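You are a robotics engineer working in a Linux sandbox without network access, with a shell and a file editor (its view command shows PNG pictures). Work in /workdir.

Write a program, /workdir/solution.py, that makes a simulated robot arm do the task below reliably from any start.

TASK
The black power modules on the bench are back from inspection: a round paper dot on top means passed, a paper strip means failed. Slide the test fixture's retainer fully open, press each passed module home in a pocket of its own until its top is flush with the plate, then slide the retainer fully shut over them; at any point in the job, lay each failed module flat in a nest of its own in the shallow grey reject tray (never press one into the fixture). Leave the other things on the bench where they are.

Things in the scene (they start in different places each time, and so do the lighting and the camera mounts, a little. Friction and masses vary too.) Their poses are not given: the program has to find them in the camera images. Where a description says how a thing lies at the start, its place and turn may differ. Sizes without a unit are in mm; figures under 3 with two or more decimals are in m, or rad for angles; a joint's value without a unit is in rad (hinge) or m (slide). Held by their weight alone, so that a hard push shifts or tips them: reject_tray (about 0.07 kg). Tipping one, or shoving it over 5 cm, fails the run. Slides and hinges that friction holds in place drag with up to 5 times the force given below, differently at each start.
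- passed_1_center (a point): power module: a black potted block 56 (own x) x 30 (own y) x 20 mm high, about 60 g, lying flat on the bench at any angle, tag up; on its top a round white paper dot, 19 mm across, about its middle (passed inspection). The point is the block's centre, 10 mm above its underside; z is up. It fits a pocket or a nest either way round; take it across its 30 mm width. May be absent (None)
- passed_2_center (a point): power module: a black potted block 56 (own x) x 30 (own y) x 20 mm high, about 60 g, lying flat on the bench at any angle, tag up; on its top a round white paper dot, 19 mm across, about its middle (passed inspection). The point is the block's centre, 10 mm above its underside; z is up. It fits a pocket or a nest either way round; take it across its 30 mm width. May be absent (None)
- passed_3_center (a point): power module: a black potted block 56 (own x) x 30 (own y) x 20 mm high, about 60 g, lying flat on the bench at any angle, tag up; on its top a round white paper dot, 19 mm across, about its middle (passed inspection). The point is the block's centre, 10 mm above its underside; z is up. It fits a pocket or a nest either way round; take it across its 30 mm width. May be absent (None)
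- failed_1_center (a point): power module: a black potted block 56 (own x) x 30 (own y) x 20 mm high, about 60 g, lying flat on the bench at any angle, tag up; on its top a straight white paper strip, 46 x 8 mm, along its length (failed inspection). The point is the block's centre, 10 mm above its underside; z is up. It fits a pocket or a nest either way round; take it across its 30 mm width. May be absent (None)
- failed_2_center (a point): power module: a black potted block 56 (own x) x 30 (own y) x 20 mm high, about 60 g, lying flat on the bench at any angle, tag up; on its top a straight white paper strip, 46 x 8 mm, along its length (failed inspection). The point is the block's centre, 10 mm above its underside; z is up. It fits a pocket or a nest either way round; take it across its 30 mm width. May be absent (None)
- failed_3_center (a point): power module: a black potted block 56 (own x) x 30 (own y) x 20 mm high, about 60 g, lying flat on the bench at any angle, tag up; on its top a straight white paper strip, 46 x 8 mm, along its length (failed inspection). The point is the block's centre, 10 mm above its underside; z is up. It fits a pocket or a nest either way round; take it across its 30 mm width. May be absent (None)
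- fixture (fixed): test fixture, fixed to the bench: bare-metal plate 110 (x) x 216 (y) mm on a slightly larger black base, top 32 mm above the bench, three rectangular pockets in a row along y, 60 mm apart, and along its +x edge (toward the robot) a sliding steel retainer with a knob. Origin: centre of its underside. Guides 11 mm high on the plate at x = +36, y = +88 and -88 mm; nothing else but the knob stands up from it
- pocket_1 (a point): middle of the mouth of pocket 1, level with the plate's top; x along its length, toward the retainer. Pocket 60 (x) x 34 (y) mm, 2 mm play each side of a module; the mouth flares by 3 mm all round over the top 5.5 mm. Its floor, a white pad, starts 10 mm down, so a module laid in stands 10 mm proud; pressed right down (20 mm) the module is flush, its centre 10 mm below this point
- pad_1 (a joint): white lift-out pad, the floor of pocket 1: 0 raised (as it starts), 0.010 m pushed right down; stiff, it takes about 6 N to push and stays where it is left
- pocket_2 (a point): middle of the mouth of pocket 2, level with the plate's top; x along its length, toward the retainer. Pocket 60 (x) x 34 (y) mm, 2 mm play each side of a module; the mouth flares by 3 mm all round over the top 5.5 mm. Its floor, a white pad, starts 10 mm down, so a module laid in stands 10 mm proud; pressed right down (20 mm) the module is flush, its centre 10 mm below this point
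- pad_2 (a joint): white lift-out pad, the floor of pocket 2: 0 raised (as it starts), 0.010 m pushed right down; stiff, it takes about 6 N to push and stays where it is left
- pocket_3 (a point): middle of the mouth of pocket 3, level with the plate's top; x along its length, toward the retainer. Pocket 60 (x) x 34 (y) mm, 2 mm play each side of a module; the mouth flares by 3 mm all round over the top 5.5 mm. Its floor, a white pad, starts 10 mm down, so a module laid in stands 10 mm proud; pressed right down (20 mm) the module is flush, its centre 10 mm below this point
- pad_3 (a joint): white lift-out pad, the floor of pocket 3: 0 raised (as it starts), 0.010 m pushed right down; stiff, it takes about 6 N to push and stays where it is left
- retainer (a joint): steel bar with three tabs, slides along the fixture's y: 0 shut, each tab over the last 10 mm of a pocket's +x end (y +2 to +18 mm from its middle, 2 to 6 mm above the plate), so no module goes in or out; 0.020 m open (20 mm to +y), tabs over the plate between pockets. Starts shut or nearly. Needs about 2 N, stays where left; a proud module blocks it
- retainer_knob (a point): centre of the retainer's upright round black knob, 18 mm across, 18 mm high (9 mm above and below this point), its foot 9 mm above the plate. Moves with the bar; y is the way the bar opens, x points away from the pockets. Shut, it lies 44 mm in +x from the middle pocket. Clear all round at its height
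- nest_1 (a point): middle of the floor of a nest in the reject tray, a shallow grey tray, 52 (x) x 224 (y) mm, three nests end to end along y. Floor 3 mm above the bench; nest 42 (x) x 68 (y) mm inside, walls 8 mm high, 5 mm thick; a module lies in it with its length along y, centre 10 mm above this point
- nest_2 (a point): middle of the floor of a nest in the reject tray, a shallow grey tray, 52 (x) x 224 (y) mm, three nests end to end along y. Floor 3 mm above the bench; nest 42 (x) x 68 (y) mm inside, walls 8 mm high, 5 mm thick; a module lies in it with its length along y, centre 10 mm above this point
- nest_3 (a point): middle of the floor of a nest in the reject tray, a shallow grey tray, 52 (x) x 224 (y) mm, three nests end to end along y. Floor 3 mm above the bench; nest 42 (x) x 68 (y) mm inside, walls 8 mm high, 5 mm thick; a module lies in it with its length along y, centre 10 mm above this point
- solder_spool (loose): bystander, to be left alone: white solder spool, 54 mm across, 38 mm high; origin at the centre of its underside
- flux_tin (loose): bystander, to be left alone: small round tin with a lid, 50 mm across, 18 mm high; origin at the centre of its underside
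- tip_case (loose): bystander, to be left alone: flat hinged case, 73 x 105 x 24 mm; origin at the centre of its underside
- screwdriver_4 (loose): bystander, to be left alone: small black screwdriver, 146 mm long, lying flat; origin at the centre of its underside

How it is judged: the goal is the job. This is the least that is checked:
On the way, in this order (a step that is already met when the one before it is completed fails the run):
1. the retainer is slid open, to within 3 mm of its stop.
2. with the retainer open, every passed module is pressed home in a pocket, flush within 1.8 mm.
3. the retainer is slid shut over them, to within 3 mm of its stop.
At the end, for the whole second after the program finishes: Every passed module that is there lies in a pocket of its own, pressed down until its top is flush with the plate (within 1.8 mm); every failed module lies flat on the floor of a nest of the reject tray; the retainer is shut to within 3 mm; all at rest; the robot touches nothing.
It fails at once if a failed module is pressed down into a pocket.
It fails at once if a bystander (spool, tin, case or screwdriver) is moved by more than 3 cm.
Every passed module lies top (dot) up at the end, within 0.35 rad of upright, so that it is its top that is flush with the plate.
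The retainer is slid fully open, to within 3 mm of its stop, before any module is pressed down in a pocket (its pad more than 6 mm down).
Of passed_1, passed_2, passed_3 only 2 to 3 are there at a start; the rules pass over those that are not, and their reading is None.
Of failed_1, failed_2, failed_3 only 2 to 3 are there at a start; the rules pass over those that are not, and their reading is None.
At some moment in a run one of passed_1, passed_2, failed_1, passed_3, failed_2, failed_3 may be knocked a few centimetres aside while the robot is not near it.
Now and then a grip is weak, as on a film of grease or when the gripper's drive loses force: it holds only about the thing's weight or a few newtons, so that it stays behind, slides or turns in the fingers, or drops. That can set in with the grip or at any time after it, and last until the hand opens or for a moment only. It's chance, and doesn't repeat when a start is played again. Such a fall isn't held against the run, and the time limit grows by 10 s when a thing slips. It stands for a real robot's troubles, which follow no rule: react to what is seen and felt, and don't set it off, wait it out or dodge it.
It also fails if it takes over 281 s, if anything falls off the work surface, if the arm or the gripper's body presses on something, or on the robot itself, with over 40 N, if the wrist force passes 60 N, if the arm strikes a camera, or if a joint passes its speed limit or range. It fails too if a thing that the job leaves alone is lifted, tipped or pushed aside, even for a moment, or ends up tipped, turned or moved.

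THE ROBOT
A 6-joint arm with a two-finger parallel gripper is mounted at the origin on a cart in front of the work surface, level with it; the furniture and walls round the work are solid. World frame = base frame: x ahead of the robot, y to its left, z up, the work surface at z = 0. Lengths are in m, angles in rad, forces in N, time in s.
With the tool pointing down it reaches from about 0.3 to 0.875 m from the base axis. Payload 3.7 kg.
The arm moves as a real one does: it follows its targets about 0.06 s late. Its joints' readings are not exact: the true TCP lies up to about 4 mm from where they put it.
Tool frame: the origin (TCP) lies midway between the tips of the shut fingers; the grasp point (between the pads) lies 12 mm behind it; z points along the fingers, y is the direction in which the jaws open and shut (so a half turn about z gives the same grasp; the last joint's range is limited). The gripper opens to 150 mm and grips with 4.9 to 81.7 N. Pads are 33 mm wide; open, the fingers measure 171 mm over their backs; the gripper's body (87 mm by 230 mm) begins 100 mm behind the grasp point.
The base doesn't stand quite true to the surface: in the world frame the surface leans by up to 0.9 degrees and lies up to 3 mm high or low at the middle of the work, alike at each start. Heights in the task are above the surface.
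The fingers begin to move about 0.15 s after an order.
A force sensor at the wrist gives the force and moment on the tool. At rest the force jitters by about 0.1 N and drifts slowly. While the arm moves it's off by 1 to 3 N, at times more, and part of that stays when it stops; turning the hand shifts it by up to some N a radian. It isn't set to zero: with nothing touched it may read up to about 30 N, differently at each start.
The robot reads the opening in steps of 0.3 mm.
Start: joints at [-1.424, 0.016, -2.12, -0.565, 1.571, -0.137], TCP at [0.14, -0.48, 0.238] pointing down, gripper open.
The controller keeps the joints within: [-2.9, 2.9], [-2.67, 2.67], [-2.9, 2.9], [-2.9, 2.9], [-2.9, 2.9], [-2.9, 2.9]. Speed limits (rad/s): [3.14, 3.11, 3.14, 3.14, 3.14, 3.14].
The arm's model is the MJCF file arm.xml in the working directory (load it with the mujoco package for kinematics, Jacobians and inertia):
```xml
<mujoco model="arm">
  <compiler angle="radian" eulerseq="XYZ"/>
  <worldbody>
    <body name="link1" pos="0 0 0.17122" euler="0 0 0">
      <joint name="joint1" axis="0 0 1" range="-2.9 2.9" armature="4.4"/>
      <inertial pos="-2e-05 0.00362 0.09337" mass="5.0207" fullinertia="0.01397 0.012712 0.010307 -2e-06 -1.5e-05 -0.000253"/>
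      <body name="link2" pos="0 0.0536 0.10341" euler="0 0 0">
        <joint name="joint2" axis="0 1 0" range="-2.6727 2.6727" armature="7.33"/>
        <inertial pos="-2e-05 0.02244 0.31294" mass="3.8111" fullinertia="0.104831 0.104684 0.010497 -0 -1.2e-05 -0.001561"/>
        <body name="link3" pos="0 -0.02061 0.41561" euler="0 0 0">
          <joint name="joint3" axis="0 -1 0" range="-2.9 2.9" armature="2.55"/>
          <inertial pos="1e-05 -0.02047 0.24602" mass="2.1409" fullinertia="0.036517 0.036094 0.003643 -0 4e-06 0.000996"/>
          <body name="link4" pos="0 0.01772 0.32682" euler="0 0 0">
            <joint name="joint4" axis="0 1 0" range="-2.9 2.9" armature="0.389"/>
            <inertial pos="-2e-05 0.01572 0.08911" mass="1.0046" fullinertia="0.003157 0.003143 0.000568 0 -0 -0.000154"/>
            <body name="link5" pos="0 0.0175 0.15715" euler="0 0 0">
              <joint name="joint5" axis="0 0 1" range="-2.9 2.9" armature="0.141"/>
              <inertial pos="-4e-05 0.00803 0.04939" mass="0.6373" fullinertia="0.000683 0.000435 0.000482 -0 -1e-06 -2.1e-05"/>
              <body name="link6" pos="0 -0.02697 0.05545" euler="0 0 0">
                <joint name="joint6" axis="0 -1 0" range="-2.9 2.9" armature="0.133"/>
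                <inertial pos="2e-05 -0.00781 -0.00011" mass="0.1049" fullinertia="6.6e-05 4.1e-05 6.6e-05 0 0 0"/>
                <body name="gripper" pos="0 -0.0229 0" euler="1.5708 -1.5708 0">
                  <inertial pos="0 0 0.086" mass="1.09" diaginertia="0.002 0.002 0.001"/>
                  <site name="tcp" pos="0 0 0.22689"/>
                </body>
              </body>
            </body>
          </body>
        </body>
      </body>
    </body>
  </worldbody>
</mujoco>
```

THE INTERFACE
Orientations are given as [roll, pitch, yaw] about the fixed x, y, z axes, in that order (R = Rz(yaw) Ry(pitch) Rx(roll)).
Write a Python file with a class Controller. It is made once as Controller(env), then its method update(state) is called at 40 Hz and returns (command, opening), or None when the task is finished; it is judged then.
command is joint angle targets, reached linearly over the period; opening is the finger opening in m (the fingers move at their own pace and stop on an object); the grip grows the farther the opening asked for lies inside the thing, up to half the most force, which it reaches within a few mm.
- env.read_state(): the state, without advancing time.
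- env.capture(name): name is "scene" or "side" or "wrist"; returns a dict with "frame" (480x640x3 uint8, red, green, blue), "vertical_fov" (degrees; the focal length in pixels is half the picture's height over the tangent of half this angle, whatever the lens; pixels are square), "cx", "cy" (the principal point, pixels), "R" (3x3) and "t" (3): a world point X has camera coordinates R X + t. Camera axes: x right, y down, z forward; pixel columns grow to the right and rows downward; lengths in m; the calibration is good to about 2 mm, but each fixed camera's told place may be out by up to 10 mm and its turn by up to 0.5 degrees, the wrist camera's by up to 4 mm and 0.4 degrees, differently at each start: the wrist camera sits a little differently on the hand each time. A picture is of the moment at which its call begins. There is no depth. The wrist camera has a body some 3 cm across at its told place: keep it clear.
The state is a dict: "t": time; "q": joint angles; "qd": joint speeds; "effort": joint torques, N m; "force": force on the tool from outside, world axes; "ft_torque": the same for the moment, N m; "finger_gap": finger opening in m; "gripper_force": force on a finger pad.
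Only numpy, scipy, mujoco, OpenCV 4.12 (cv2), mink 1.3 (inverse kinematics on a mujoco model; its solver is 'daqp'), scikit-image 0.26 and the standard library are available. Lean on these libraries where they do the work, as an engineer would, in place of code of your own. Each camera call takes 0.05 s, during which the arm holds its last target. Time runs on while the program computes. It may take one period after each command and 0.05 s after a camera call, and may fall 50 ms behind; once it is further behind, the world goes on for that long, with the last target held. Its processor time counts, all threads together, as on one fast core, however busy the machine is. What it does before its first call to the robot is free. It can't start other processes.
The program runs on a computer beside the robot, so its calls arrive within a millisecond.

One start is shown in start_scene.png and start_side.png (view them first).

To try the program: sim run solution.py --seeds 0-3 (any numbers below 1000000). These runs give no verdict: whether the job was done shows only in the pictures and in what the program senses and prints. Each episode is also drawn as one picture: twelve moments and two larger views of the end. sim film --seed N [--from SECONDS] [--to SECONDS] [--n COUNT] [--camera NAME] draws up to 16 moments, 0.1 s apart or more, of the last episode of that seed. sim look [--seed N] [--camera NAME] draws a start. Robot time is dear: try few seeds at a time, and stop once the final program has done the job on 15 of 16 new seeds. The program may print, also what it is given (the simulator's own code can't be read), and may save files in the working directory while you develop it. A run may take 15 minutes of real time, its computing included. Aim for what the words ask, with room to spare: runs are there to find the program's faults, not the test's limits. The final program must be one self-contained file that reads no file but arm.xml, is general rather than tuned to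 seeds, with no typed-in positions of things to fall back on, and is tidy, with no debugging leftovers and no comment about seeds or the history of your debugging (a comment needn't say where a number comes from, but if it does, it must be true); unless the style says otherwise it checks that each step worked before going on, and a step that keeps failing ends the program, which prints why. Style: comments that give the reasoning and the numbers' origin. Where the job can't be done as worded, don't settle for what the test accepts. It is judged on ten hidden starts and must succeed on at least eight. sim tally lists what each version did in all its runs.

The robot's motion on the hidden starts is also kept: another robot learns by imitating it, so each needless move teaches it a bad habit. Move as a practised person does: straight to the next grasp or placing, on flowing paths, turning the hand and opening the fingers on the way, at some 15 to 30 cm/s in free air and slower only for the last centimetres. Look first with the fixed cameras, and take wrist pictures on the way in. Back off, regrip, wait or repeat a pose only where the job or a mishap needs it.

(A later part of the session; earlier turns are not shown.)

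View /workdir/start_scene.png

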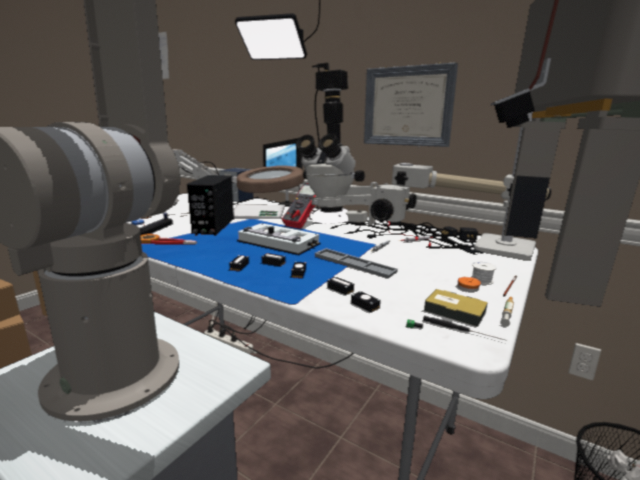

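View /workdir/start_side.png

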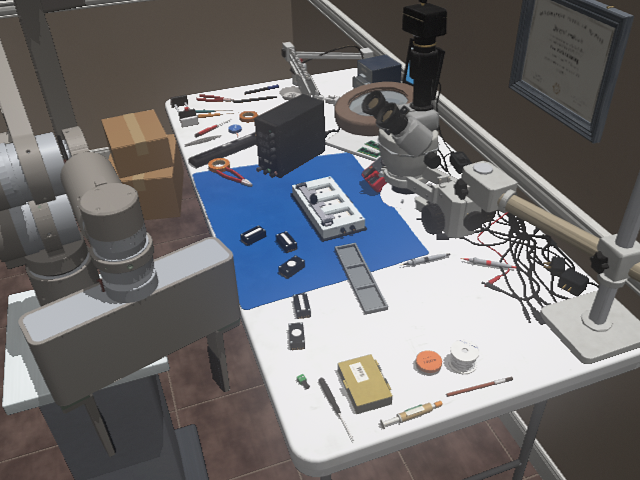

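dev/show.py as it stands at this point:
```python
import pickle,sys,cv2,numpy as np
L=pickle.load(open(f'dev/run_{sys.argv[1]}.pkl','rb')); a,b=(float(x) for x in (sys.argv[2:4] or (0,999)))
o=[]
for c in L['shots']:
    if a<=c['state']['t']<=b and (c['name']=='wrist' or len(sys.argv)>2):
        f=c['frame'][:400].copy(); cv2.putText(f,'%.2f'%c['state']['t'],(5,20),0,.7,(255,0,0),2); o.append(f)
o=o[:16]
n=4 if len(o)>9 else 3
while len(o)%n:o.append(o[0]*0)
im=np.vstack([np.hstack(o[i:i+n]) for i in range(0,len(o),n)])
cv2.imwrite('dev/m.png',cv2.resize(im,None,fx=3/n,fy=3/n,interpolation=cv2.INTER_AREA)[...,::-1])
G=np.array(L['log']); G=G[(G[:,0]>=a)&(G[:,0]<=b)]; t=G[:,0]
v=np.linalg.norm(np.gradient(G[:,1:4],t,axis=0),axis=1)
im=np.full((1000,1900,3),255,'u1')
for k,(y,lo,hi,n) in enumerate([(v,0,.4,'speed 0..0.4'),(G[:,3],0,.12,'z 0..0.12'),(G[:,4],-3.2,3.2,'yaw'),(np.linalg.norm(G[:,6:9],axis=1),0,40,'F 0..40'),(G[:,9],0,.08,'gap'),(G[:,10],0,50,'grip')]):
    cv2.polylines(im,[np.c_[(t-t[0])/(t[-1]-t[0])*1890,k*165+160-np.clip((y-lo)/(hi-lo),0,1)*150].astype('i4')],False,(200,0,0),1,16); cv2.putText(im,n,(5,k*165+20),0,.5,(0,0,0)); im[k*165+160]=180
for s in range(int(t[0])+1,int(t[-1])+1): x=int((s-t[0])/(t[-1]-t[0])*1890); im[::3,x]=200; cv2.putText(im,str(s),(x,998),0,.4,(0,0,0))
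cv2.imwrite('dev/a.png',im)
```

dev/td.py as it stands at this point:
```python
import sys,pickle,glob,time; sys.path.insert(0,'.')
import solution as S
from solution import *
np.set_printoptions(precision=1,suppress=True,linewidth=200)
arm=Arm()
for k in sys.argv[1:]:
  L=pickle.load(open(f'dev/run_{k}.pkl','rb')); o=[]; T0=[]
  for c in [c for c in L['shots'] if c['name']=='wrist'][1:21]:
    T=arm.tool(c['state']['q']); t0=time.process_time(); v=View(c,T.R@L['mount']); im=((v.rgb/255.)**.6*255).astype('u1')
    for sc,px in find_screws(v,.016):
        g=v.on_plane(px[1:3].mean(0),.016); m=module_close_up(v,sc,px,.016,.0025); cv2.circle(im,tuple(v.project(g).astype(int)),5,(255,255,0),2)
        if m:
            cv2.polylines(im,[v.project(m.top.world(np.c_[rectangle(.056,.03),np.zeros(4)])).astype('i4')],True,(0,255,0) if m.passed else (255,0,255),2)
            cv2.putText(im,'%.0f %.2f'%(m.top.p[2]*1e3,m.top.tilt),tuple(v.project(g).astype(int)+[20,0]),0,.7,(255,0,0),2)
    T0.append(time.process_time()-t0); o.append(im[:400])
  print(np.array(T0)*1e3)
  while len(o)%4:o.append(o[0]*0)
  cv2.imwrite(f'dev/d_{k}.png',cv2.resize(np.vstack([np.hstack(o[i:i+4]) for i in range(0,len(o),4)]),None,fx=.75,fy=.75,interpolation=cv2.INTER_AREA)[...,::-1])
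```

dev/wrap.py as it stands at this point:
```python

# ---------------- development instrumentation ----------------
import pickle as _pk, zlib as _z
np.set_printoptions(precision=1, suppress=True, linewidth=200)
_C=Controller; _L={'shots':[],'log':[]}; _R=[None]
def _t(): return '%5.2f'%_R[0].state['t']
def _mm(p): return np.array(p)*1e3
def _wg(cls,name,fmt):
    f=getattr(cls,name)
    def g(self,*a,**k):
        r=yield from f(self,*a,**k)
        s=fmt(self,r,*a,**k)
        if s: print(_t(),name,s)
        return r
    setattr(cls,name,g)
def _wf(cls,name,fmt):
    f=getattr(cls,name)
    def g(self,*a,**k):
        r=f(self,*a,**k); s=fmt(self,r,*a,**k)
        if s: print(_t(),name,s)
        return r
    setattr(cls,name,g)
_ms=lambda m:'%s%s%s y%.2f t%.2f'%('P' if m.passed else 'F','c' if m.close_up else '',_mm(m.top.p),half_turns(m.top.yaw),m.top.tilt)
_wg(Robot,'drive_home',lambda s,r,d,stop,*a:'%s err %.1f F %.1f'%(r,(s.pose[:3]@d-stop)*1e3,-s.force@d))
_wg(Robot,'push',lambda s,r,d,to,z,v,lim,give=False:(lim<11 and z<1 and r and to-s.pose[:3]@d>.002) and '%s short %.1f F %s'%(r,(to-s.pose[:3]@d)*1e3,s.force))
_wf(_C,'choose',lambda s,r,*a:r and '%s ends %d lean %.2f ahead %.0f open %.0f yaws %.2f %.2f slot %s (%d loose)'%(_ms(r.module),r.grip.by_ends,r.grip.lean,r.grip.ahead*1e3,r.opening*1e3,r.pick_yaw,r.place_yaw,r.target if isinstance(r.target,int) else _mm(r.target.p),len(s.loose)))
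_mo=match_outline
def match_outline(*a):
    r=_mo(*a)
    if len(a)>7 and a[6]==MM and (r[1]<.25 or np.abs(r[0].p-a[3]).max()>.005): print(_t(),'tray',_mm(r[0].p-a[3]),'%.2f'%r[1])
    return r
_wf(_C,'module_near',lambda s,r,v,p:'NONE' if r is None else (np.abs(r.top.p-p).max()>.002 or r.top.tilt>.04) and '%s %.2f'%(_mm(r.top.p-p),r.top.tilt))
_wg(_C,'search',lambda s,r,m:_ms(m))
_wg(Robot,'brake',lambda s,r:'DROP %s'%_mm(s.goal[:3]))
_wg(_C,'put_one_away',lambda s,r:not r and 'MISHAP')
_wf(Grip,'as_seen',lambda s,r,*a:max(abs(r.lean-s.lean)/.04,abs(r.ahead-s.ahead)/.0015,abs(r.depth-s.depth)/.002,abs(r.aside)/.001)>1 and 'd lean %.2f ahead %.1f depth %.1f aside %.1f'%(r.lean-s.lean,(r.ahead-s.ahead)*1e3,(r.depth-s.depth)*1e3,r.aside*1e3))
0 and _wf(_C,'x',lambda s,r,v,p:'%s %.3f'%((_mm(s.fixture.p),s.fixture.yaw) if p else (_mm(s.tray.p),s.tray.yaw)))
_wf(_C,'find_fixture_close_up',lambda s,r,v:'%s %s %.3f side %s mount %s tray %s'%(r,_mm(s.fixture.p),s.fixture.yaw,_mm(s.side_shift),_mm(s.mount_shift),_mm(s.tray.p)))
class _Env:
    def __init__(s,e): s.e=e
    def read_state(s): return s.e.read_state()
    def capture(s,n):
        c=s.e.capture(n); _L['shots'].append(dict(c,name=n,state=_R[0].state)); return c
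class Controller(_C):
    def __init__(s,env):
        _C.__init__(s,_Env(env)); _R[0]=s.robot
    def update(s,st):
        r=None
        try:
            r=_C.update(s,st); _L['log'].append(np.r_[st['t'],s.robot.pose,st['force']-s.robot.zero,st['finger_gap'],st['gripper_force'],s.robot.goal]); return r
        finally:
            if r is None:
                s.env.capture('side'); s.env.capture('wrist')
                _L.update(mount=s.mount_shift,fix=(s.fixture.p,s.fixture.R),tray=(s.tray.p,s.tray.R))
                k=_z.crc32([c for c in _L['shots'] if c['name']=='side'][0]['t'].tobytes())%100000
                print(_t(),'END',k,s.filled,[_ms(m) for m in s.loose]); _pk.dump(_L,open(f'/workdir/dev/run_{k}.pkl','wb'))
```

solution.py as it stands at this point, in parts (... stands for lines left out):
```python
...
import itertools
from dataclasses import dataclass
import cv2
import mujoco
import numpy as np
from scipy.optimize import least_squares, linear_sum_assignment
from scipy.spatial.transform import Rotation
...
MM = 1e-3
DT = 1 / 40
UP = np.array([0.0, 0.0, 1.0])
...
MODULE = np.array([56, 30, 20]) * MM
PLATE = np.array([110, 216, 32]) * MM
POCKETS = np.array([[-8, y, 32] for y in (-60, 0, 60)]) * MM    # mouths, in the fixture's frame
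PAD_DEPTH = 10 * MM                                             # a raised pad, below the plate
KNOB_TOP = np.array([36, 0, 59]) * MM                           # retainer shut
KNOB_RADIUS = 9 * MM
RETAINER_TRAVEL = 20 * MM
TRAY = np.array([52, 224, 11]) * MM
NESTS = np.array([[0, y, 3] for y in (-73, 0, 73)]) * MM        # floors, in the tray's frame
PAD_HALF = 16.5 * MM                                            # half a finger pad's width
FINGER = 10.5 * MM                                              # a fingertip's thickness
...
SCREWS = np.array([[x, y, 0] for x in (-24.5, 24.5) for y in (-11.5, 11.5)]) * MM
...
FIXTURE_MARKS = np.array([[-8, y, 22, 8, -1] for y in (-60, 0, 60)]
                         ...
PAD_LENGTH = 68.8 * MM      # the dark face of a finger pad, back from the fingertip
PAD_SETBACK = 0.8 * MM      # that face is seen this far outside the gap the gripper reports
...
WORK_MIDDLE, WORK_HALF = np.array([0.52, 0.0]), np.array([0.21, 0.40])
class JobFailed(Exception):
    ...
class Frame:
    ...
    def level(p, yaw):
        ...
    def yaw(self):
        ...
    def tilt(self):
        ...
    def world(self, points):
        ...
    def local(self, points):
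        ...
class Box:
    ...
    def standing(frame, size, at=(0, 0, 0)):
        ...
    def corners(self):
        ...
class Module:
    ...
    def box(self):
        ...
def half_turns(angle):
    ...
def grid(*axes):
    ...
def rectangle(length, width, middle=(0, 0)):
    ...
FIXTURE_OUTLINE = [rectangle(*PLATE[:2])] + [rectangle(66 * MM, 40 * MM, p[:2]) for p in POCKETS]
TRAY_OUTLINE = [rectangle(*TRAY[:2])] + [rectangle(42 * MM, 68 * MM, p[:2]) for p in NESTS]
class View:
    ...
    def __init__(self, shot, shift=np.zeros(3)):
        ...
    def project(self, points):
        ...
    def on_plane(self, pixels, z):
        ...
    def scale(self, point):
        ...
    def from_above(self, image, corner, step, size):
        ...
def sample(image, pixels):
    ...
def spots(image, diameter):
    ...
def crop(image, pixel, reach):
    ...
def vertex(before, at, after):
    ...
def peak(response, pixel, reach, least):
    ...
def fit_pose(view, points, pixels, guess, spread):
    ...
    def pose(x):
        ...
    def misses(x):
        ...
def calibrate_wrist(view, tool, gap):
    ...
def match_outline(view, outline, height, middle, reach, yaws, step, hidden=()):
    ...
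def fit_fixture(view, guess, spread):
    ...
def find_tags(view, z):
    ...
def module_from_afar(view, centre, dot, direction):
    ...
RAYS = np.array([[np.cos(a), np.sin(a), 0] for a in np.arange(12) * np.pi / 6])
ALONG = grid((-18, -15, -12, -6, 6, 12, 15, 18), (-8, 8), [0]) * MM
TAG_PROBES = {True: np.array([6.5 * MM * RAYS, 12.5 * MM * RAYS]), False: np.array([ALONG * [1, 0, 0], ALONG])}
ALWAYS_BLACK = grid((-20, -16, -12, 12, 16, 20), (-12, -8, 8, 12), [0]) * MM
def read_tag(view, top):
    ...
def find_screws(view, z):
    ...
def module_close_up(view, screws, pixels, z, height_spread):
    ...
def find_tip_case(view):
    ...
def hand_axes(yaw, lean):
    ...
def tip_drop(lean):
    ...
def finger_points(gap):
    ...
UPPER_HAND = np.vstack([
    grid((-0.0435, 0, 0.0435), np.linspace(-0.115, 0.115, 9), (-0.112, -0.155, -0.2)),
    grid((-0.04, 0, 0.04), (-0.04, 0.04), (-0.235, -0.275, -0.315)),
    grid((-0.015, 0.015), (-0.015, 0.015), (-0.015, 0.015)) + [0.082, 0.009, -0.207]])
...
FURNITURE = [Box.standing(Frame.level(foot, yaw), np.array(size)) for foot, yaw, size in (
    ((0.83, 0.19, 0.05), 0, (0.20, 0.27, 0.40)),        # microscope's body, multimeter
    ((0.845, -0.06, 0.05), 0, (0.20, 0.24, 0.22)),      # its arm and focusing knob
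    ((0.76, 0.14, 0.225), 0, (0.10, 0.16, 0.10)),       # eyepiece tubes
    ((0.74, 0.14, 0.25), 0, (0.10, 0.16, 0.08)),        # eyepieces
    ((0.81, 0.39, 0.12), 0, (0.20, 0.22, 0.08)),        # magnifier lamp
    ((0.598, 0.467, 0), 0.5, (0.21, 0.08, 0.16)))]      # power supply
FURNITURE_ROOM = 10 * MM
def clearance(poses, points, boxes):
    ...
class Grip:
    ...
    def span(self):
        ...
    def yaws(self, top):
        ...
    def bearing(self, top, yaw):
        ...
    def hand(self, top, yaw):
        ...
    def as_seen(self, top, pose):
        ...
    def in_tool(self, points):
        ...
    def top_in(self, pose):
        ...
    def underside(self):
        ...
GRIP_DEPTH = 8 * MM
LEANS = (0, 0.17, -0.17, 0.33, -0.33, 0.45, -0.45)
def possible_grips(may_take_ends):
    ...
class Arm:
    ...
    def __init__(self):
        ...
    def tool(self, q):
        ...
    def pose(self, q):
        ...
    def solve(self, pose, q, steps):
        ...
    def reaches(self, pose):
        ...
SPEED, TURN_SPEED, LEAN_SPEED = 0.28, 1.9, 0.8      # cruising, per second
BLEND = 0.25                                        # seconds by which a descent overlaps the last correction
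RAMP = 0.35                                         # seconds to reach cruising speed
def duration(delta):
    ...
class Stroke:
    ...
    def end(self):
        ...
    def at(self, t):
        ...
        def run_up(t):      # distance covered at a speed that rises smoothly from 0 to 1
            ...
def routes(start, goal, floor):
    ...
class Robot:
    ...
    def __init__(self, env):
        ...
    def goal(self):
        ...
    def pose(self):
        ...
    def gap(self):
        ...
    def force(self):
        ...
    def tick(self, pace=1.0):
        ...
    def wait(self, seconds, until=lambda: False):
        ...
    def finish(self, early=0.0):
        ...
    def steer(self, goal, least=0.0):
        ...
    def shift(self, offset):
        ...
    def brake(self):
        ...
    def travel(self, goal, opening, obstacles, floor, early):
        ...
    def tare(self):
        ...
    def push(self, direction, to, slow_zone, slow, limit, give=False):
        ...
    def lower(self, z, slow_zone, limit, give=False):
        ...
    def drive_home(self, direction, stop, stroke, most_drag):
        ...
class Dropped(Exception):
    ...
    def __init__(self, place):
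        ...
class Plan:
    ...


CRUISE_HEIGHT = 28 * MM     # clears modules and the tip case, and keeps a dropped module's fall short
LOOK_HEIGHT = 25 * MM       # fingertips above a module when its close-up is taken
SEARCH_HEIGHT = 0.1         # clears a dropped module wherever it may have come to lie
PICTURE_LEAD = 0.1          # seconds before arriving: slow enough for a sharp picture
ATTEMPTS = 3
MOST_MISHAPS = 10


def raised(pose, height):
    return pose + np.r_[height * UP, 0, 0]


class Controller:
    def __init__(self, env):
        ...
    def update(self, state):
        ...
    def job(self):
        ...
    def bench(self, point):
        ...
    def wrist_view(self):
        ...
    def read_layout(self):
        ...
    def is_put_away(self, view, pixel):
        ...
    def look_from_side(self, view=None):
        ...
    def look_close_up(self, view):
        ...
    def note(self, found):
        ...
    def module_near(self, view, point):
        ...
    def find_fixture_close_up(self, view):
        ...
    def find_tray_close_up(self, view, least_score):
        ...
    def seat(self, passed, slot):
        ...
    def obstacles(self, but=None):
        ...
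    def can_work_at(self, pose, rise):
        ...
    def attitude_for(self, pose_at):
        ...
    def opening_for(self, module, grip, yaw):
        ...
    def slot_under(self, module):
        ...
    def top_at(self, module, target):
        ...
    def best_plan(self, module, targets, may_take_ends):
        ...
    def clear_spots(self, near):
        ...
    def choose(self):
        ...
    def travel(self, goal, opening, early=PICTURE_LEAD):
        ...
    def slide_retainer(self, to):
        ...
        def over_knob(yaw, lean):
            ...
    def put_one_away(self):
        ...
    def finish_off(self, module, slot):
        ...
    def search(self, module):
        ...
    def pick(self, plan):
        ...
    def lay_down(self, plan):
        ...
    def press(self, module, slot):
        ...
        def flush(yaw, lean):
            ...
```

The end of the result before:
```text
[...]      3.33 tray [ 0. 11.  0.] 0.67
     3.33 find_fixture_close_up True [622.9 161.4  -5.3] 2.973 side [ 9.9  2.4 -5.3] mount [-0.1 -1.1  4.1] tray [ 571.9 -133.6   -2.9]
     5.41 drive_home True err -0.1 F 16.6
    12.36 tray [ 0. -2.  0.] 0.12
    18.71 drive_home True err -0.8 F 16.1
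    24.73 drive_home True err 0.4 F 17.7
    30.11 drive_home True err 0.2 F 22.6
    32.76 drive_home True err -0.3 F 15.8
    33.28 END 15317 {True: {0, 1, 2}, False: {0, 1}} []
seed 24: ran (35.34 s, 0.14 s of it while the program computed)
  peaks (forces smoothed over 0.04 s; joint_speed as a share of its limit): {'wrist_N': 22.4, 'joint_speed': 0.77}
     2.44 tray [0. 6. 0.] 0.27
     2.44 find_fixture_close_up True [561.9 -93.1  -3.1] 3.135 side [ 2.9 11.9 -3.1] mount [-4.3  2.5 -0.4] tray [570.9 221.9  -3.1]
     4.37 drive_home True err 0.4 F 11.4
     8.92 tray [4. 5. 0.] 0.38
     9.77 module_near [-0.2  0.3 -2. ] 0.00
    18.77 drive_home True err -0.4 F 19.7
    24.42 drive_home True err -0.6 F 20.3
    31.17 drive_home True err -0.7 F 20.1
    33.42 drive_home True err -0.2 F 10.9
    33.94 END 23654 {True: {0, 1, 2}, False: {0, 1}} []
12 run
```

```bash
cd /workdir; ls -la dev/run_62910.pkl; sim film --seed 14 --from 15.9 --to 19 --n 12 --camera wrist; python dev/show.py 83428 6 13; cp dev/m.png dev/m1.png;  python dev/show.py 32659 19 23
```

View /workdir/dev/m1.png

View /workdir/dev/m.png

```text
-rw-r--r-- 1 agent agent 67108864 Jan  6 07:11 dev/run_62910.pkl
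picture: /workdir/pics/part_0_14.png
```

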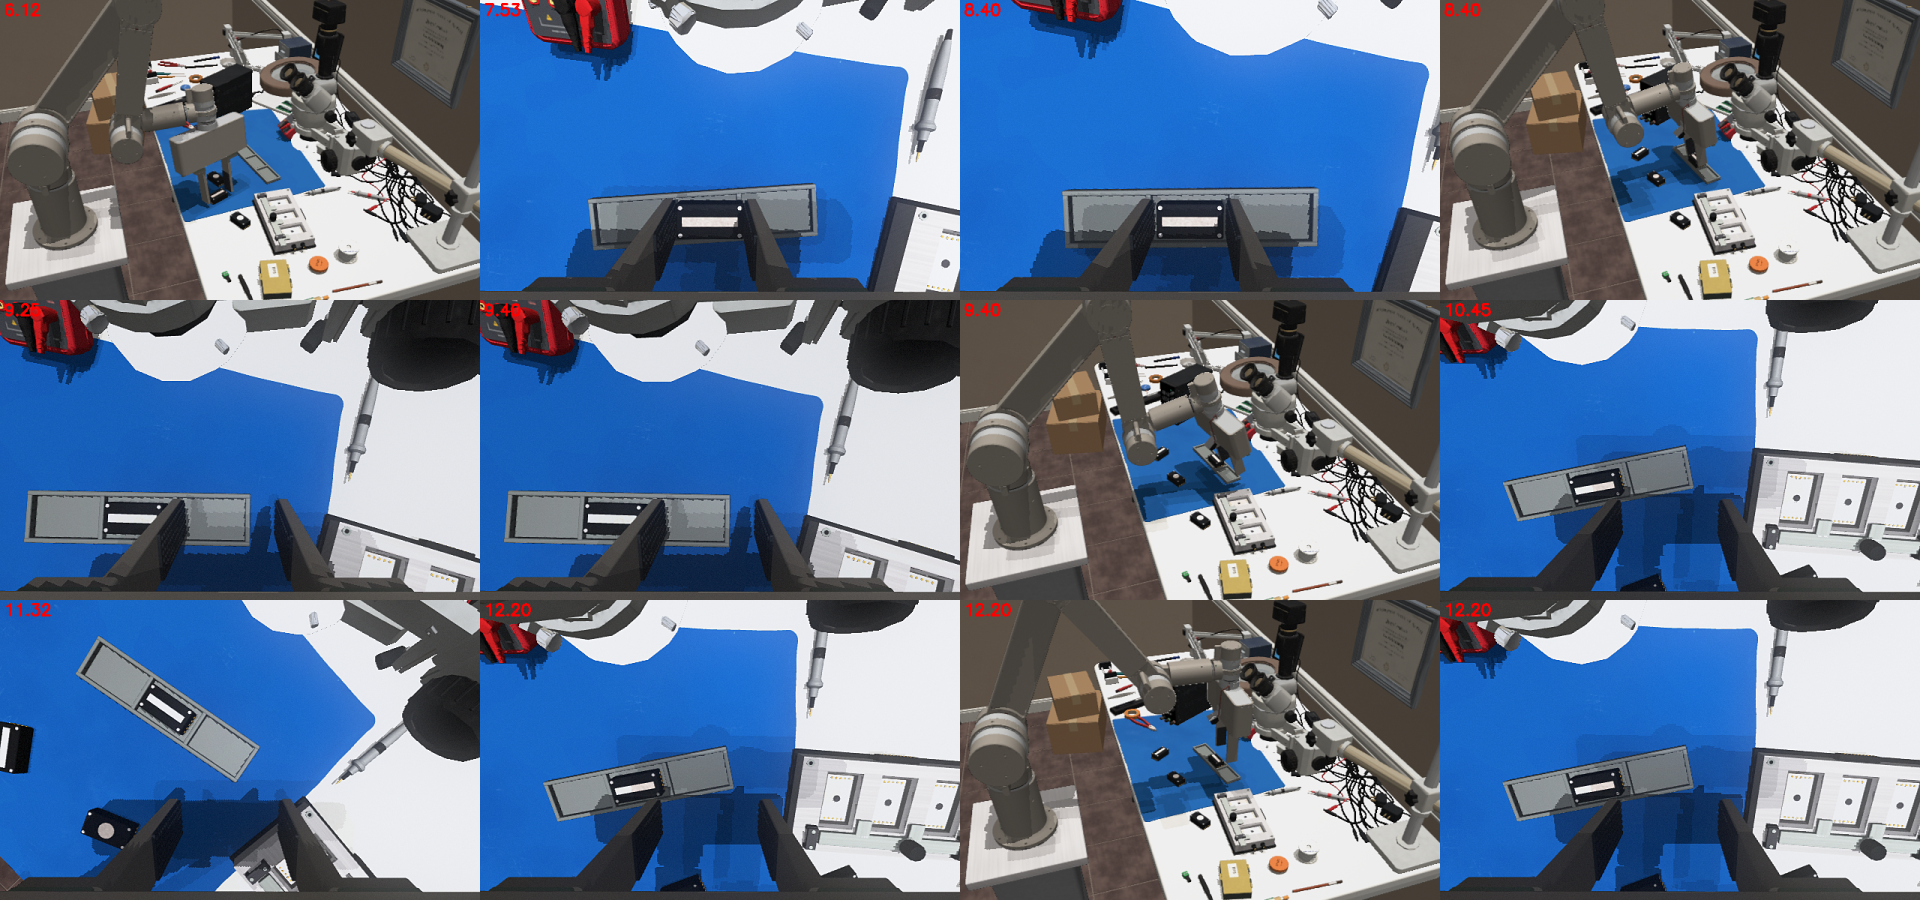

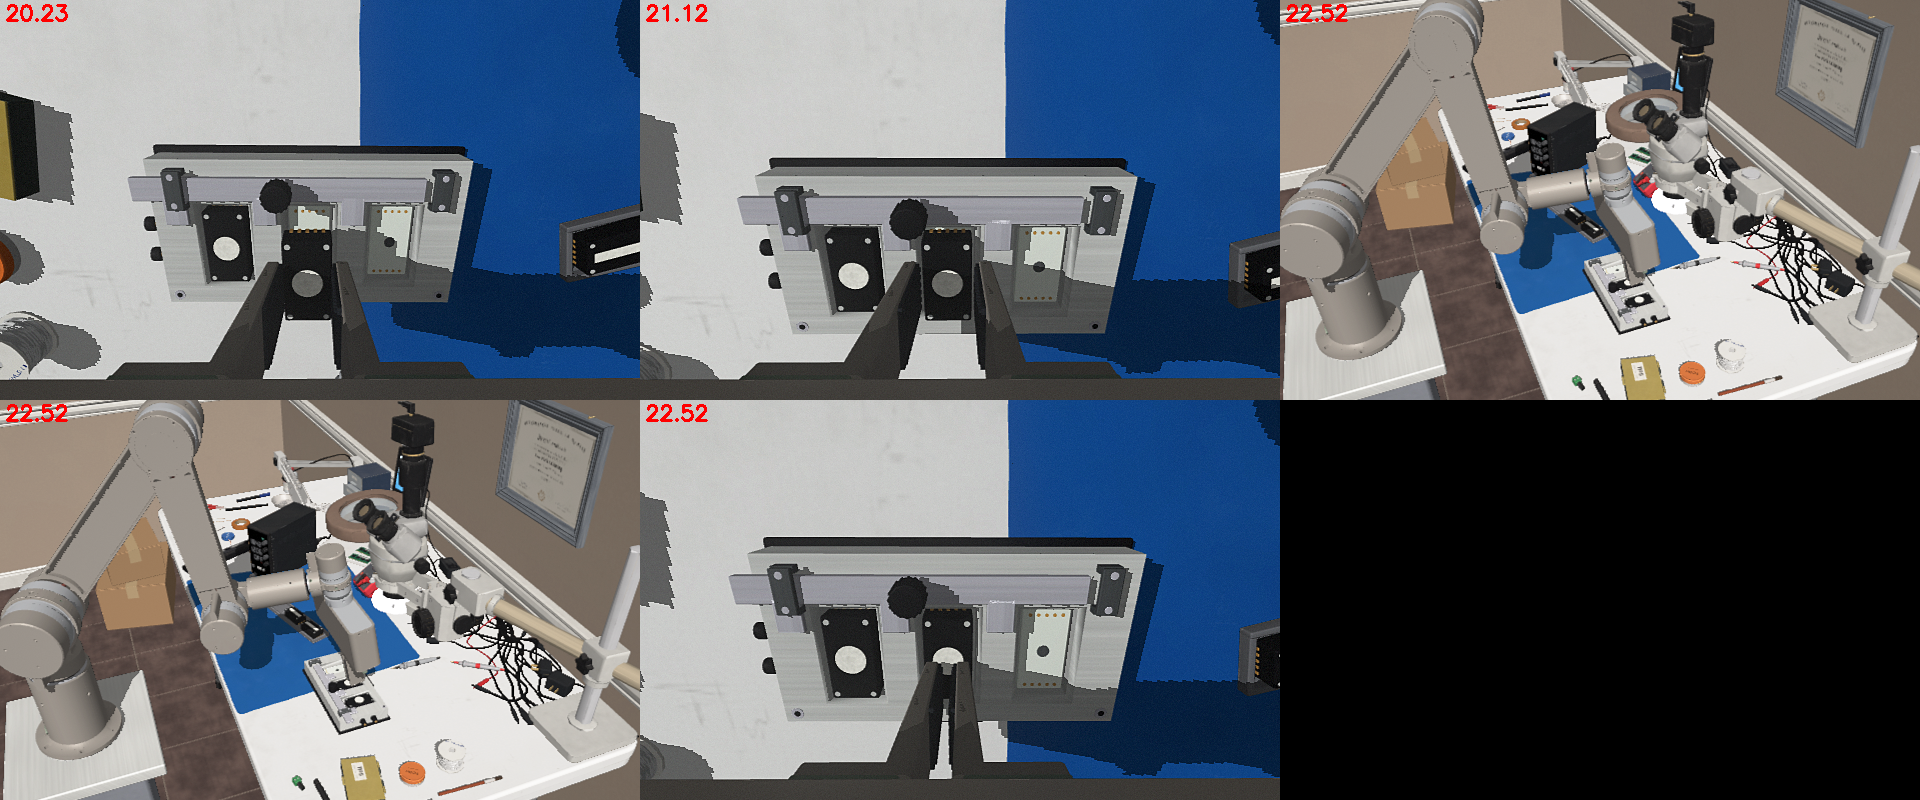

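View /workdir/pics/part_0_14.png

```bash
cd /workdir; cat > dev/t4.py <<'E'
import sys,pickle,glob; sys.path.insert(0,'.')
from solution import *
import solution as S
np.set_printoptions(precision=1,suppress=True,linewidth=200)
arm=Arm(); o=[]
# side detections with their evidence
for f in sorted(glob.glob('dev/run_*.pkl')):
    try: L=pickle.load(open(f,'rb'))
    except Exception: continue
    for c in L['shots']:
        if c['name']!='side': continue
        v=View(c)
        for g in find_tags(v,.016):
            m=module_from_afar(v,*g)
            if m:
                p=v.project(g[0]); o.append((f,c['state']['t'],g[1],g[0],crop(v.rgb,p,24)[0],{k:c[k] for k in c}))
pickle.dump([(a,b,c,d,e) for a,b,c,d,e,_ in o],open('dev/sd.pkl','wb')); print(len(o))
o=[x for x in o if True]
import random; 
# show those that appear only once at their place
sel=[x for x in o if sum(y[0]==x[0] and np.linalg.norm(y[3]-x[3])<.01 for y in o)==1]
print(len(sel)); T=[cv2.resize(x[4],None,fx=2,fy=2) for x in sel][:19*12]
while len(T)%19:T.append(T[0]*0)
cv2.imwrite('dev/m.png',np.vstack([np.hstack(T[i:i+19]) for i in range(0,len(T),19)])[...,::-1])
E
python dev/t4.py
```

View /workdir/dev/m.png

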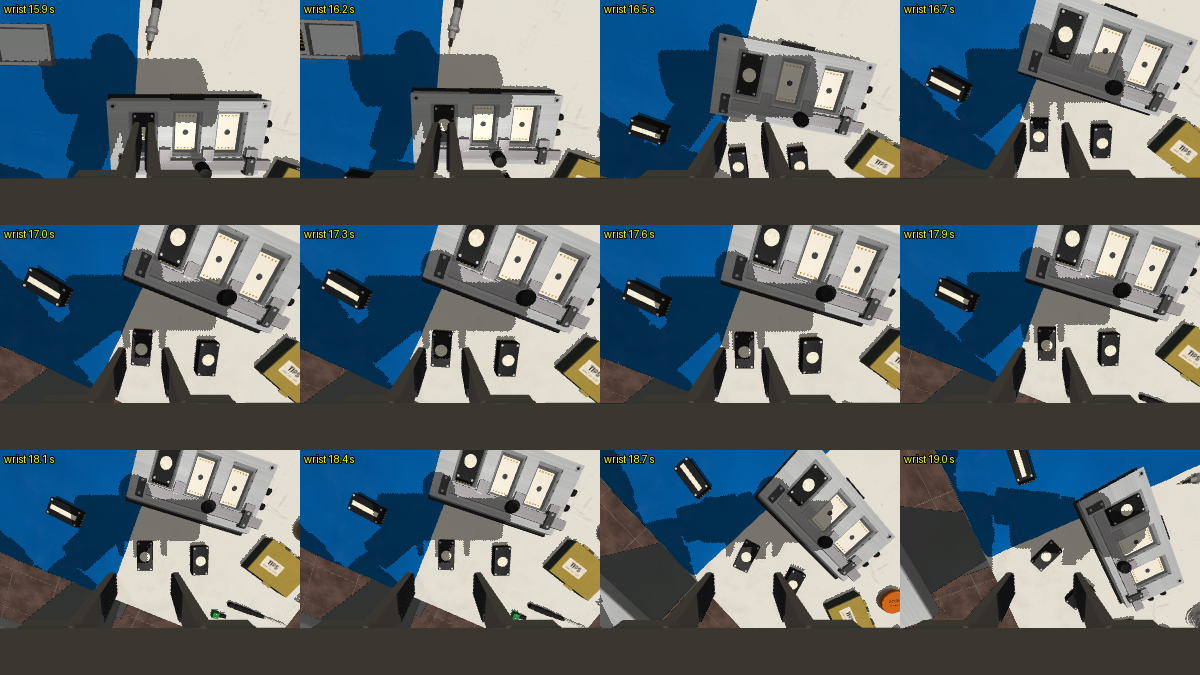

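```text
815
32
```

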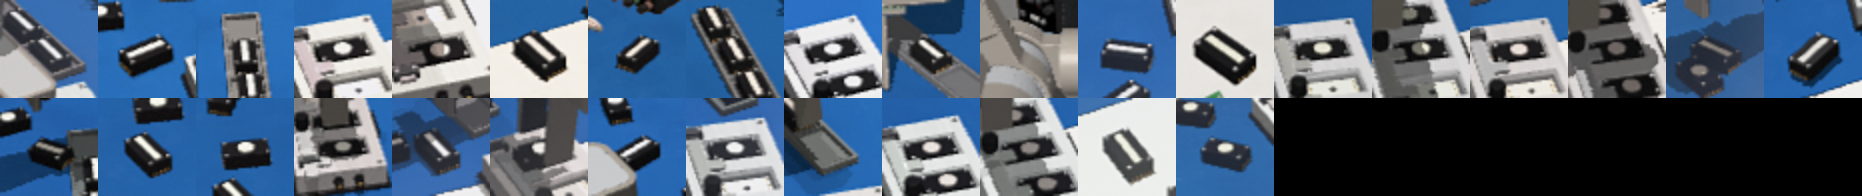

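```bash
cd /workdir; cat > dev/t5.py <<'E'
import sys,pickle,glob,numpy as np
np.set_printoptions(precision=1,suppress=True,linewidth=200)
for f in ([f'dev/run_{k}.pkl' for k in sys.argv[1:]] or sorted(glob.glob('dev/run_*.pkl'))):
    try: G=np.array(pickle.load(open(f,'rb'))['log'])
    except Exception: continue
    on=(G[:,9]<.012)&(G[:,8]>4.5); idx=np.nonzero(on)[0]; o=[]
    for seg in np.split(idx,np.nonzero(np.diff(idx)>10)[0]+1):
        if len(seg)>8: z=G[seg,3]; o.append('t%.1f stroke %.1f stopz %.1f drag %.0f peak %.0f'%(G[seg[0],0],((G[seg[0]-1,3]+z[0])/2-z.min())*1e3,(z.min()-.0165*abs(np.sin(G[seg[0],5])))*1e3,np.median(G[seg,8]),G[seg,8].max()))
    print(f[8:-4],' | '.join(o))
E
python dev/t5.py; python - <<'E'
s=open('/workdir/dev/wrap.py').read()
s=s.replace("_L.update(mount","_L['shots']=_L['shots'][:58]+_L['shots'][58:][-8:]; _L.update(mount")
open('/workdir/dev/wrap.py','w').write(s)
E
sed 's/MOST_MISHAPS = 10/MOST_MISHAPS = 1/' solution.py | cat - dev/wrap.py > dev/dbg.py; sim run dev/dbg.py --seeds 14 | tail -12; python dev/td.py 62910
```

View /workdir/dev/d_62910.png

```text
14745 t18.7 stroke 9.9 stopz 28.8 drag 11 peak 22 | t24.0 stroke 10.0 stopz 29.3 drag 12 peak 24
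15317 t18.2 stroke 9.6 stopz 27.4 drag 7 peak 17 | t24.1 stroke 9.8 stopz 26.3 drag 8 peak 18 | t29.5 stroke 10.6 stopz 26.8 drag 14 peak 25
15945 t18.1 stroke 10.5 stopz 29.4 drag 12 peak 26 | t23.5 stroke 10.1 stopz 30.2 drag 7 peak 15
18245 t19.7 stroke 10.2 stopz 26.1 drag 13 peak 22 | t26.2 stroke 10.6 stopz 26.7 drag 11 peak 20
20990 t22.8 stroke 9.5 stopz 29.3 drag 11 peak 30 | t28.5 stroke 9.8 stopz 29.8 drag 12 peak 27
23654 t18.2 stroke 10.0 stopz 28.9 drag 11 peak 20 | t23.8 stroke 10.6 stopz 29.3 drag 11 peak 22 | t30.6 stroke 9.9 stopz 29.8 drag 11 peak 20
2610 t19.1 stroke 10.4 stopz 27.7 drag 12 peak 20 | t25.5 stroke 10.7 stopz 26.6 drag 16 peak 24 | t32.1 stroke 10.6 stopz 27.3 drag 7 peak 16
32659 t16.8 stroke 10.1 stopz 29.8 drag 13 peak 28 | t21.9 stroke 10.2 stopz 29.0 drag 12 peak 21
38608 t23.1 stroke 10.5 stopz 27.2 drag 12 peak 24 | t32.5 stroke 9.7 stopz 26.6 drag 13 peak 28
39023 t24.4 stroke 10.3 stopz 29.1 drag 8 peak 25 | t29.7 stroke 10.3 stopz 29.5 drag 12 peak 25
40503 t20.2 stroke 10.6 stopz 27.1 drag 11 peak 20 | t28.8 stroke 10.4 stopz 25.8 drag 12 peak 21 | t34.8 stroke 10.6 stopz 26.4 drag 7 peak 17
4075 t18.1 stroke 10.4 stopz 29.5 drag 12 peak 27 | t24.0 stroke 10.6 stopz 30.2 drag 10 peak 25 | t31.8 stroke 10.2 stopz 29.8 drag 12 peak 29
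42958 t26.1 stroke 10.1 stopz 26.6 drag 12 peak 20 | t32.1 stroke 10.4 stopz 26.6 drag 11 peak 20
43018 t25.9 stroke 10.3 stopz 28.1 drag 11 peak 28 | t31.4 stroke 9.3 stopz 27.7 drag 8 peak 20 | t37.3 stroke 9.9 stopz 26.7 drag 12 peak 23
51792 t31.5 stroke 9.9 stopz 29.5 drag 7 peak 16 | t36.4 stroke 10.2 stopz 29.8 drag 9 peak 26
60934 
62441 t23.9 stroke 10.0 stopz 26.9 drag 13 peak 29 | t30.7 stroke 10.2 stopz 26.3 drag 11 peak 27
66952 t20.3 stroke 9.8 stopz 27.6 drag 12 peak 26 | t25.6 stroke 9.8 stopz 27.1 drag 12 peak 27
67450 t26.3 stroke 10.5 stopz 29.6 drag 12 peak 21
75812 t22.8 stroke 10.2 stopz 28.8 drag 11 peak 28 | t29.9 stroke 9.8 stopz 29.3 drag 11 peak 20
83428 
88867 t19.1 stroke 9.3 stopz 27.0 drag 6 peak 15 | t24.3 stroke 10.1 stopz 26.3 drag 8 peak 16
90251 t16.9 stroke 10.4 stopz 29.1 drag 9 peak 18 | t22.6 stroke 10.1 stopz 29.5 drag 11 peak 26 | t29.4 stroke 9.9 stopz 29.9 drag 11 peak 21
91920 t19.5 stroke 10.2 stopz 26.3 drag 12 peak 29 | t24.6 stroke 10.3 stopz 26.3 drag 12 peak 23 | t34.3 stroke 10.4 stopz 27.0 drag 12 peak 21
     8.88 choose Pc[395.5 327.8  14.2] y-0.67 t0.00 ends 0 lean 0.00 ahead 0 open 48 yaws -0.67 0.13 slot 0 (4 loose)
    15.76 drive_home True err -0.0 F 25.5
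    15.76 choose P[ 432.6 -115.4   16.2] y0.50 t0.00 ends 0 lean 0.00 ahead 0 open 48 yaws 0.50 0.13 slot 1 (3 loose)
    16.96 search Pc[ 432.  -109.4   15.1] y0.42 t0.00
    16.96 put_one_away MISHAP
    16.96 choose Pc[ 432.  -109.4   15.1] y0.42 t0.00 ends 0 lean 0.00 ahead 0 open 48 yaws 0.42 0.13 slot 1 (3 loose)
    18.93 search Pc[ 432.3 -109.7   15.2] y0.42 t0.00
    18.93 put_one_away MISHAP
    Stopping: the modules keep slipping or will not go into their places.
    18.93 END 62910 {True: {0}, False: {1}} ['Pc[ 466.4 -208.6   15.5] y0.47 t0.00', 'Pc[ 432.3 -109.7   15.2] y0.42 t0.00', 'Fc[447.5  51.   15.5] y1.51 t0.00']
seed 14 drawn, picture: /workdir/pics/film_52_14.png
1 run
[75.2 22.7 20.  20.4 23.3 21.  31.7 23.6 27.  26.4 27.3 25.7 21.8 21.4]
```

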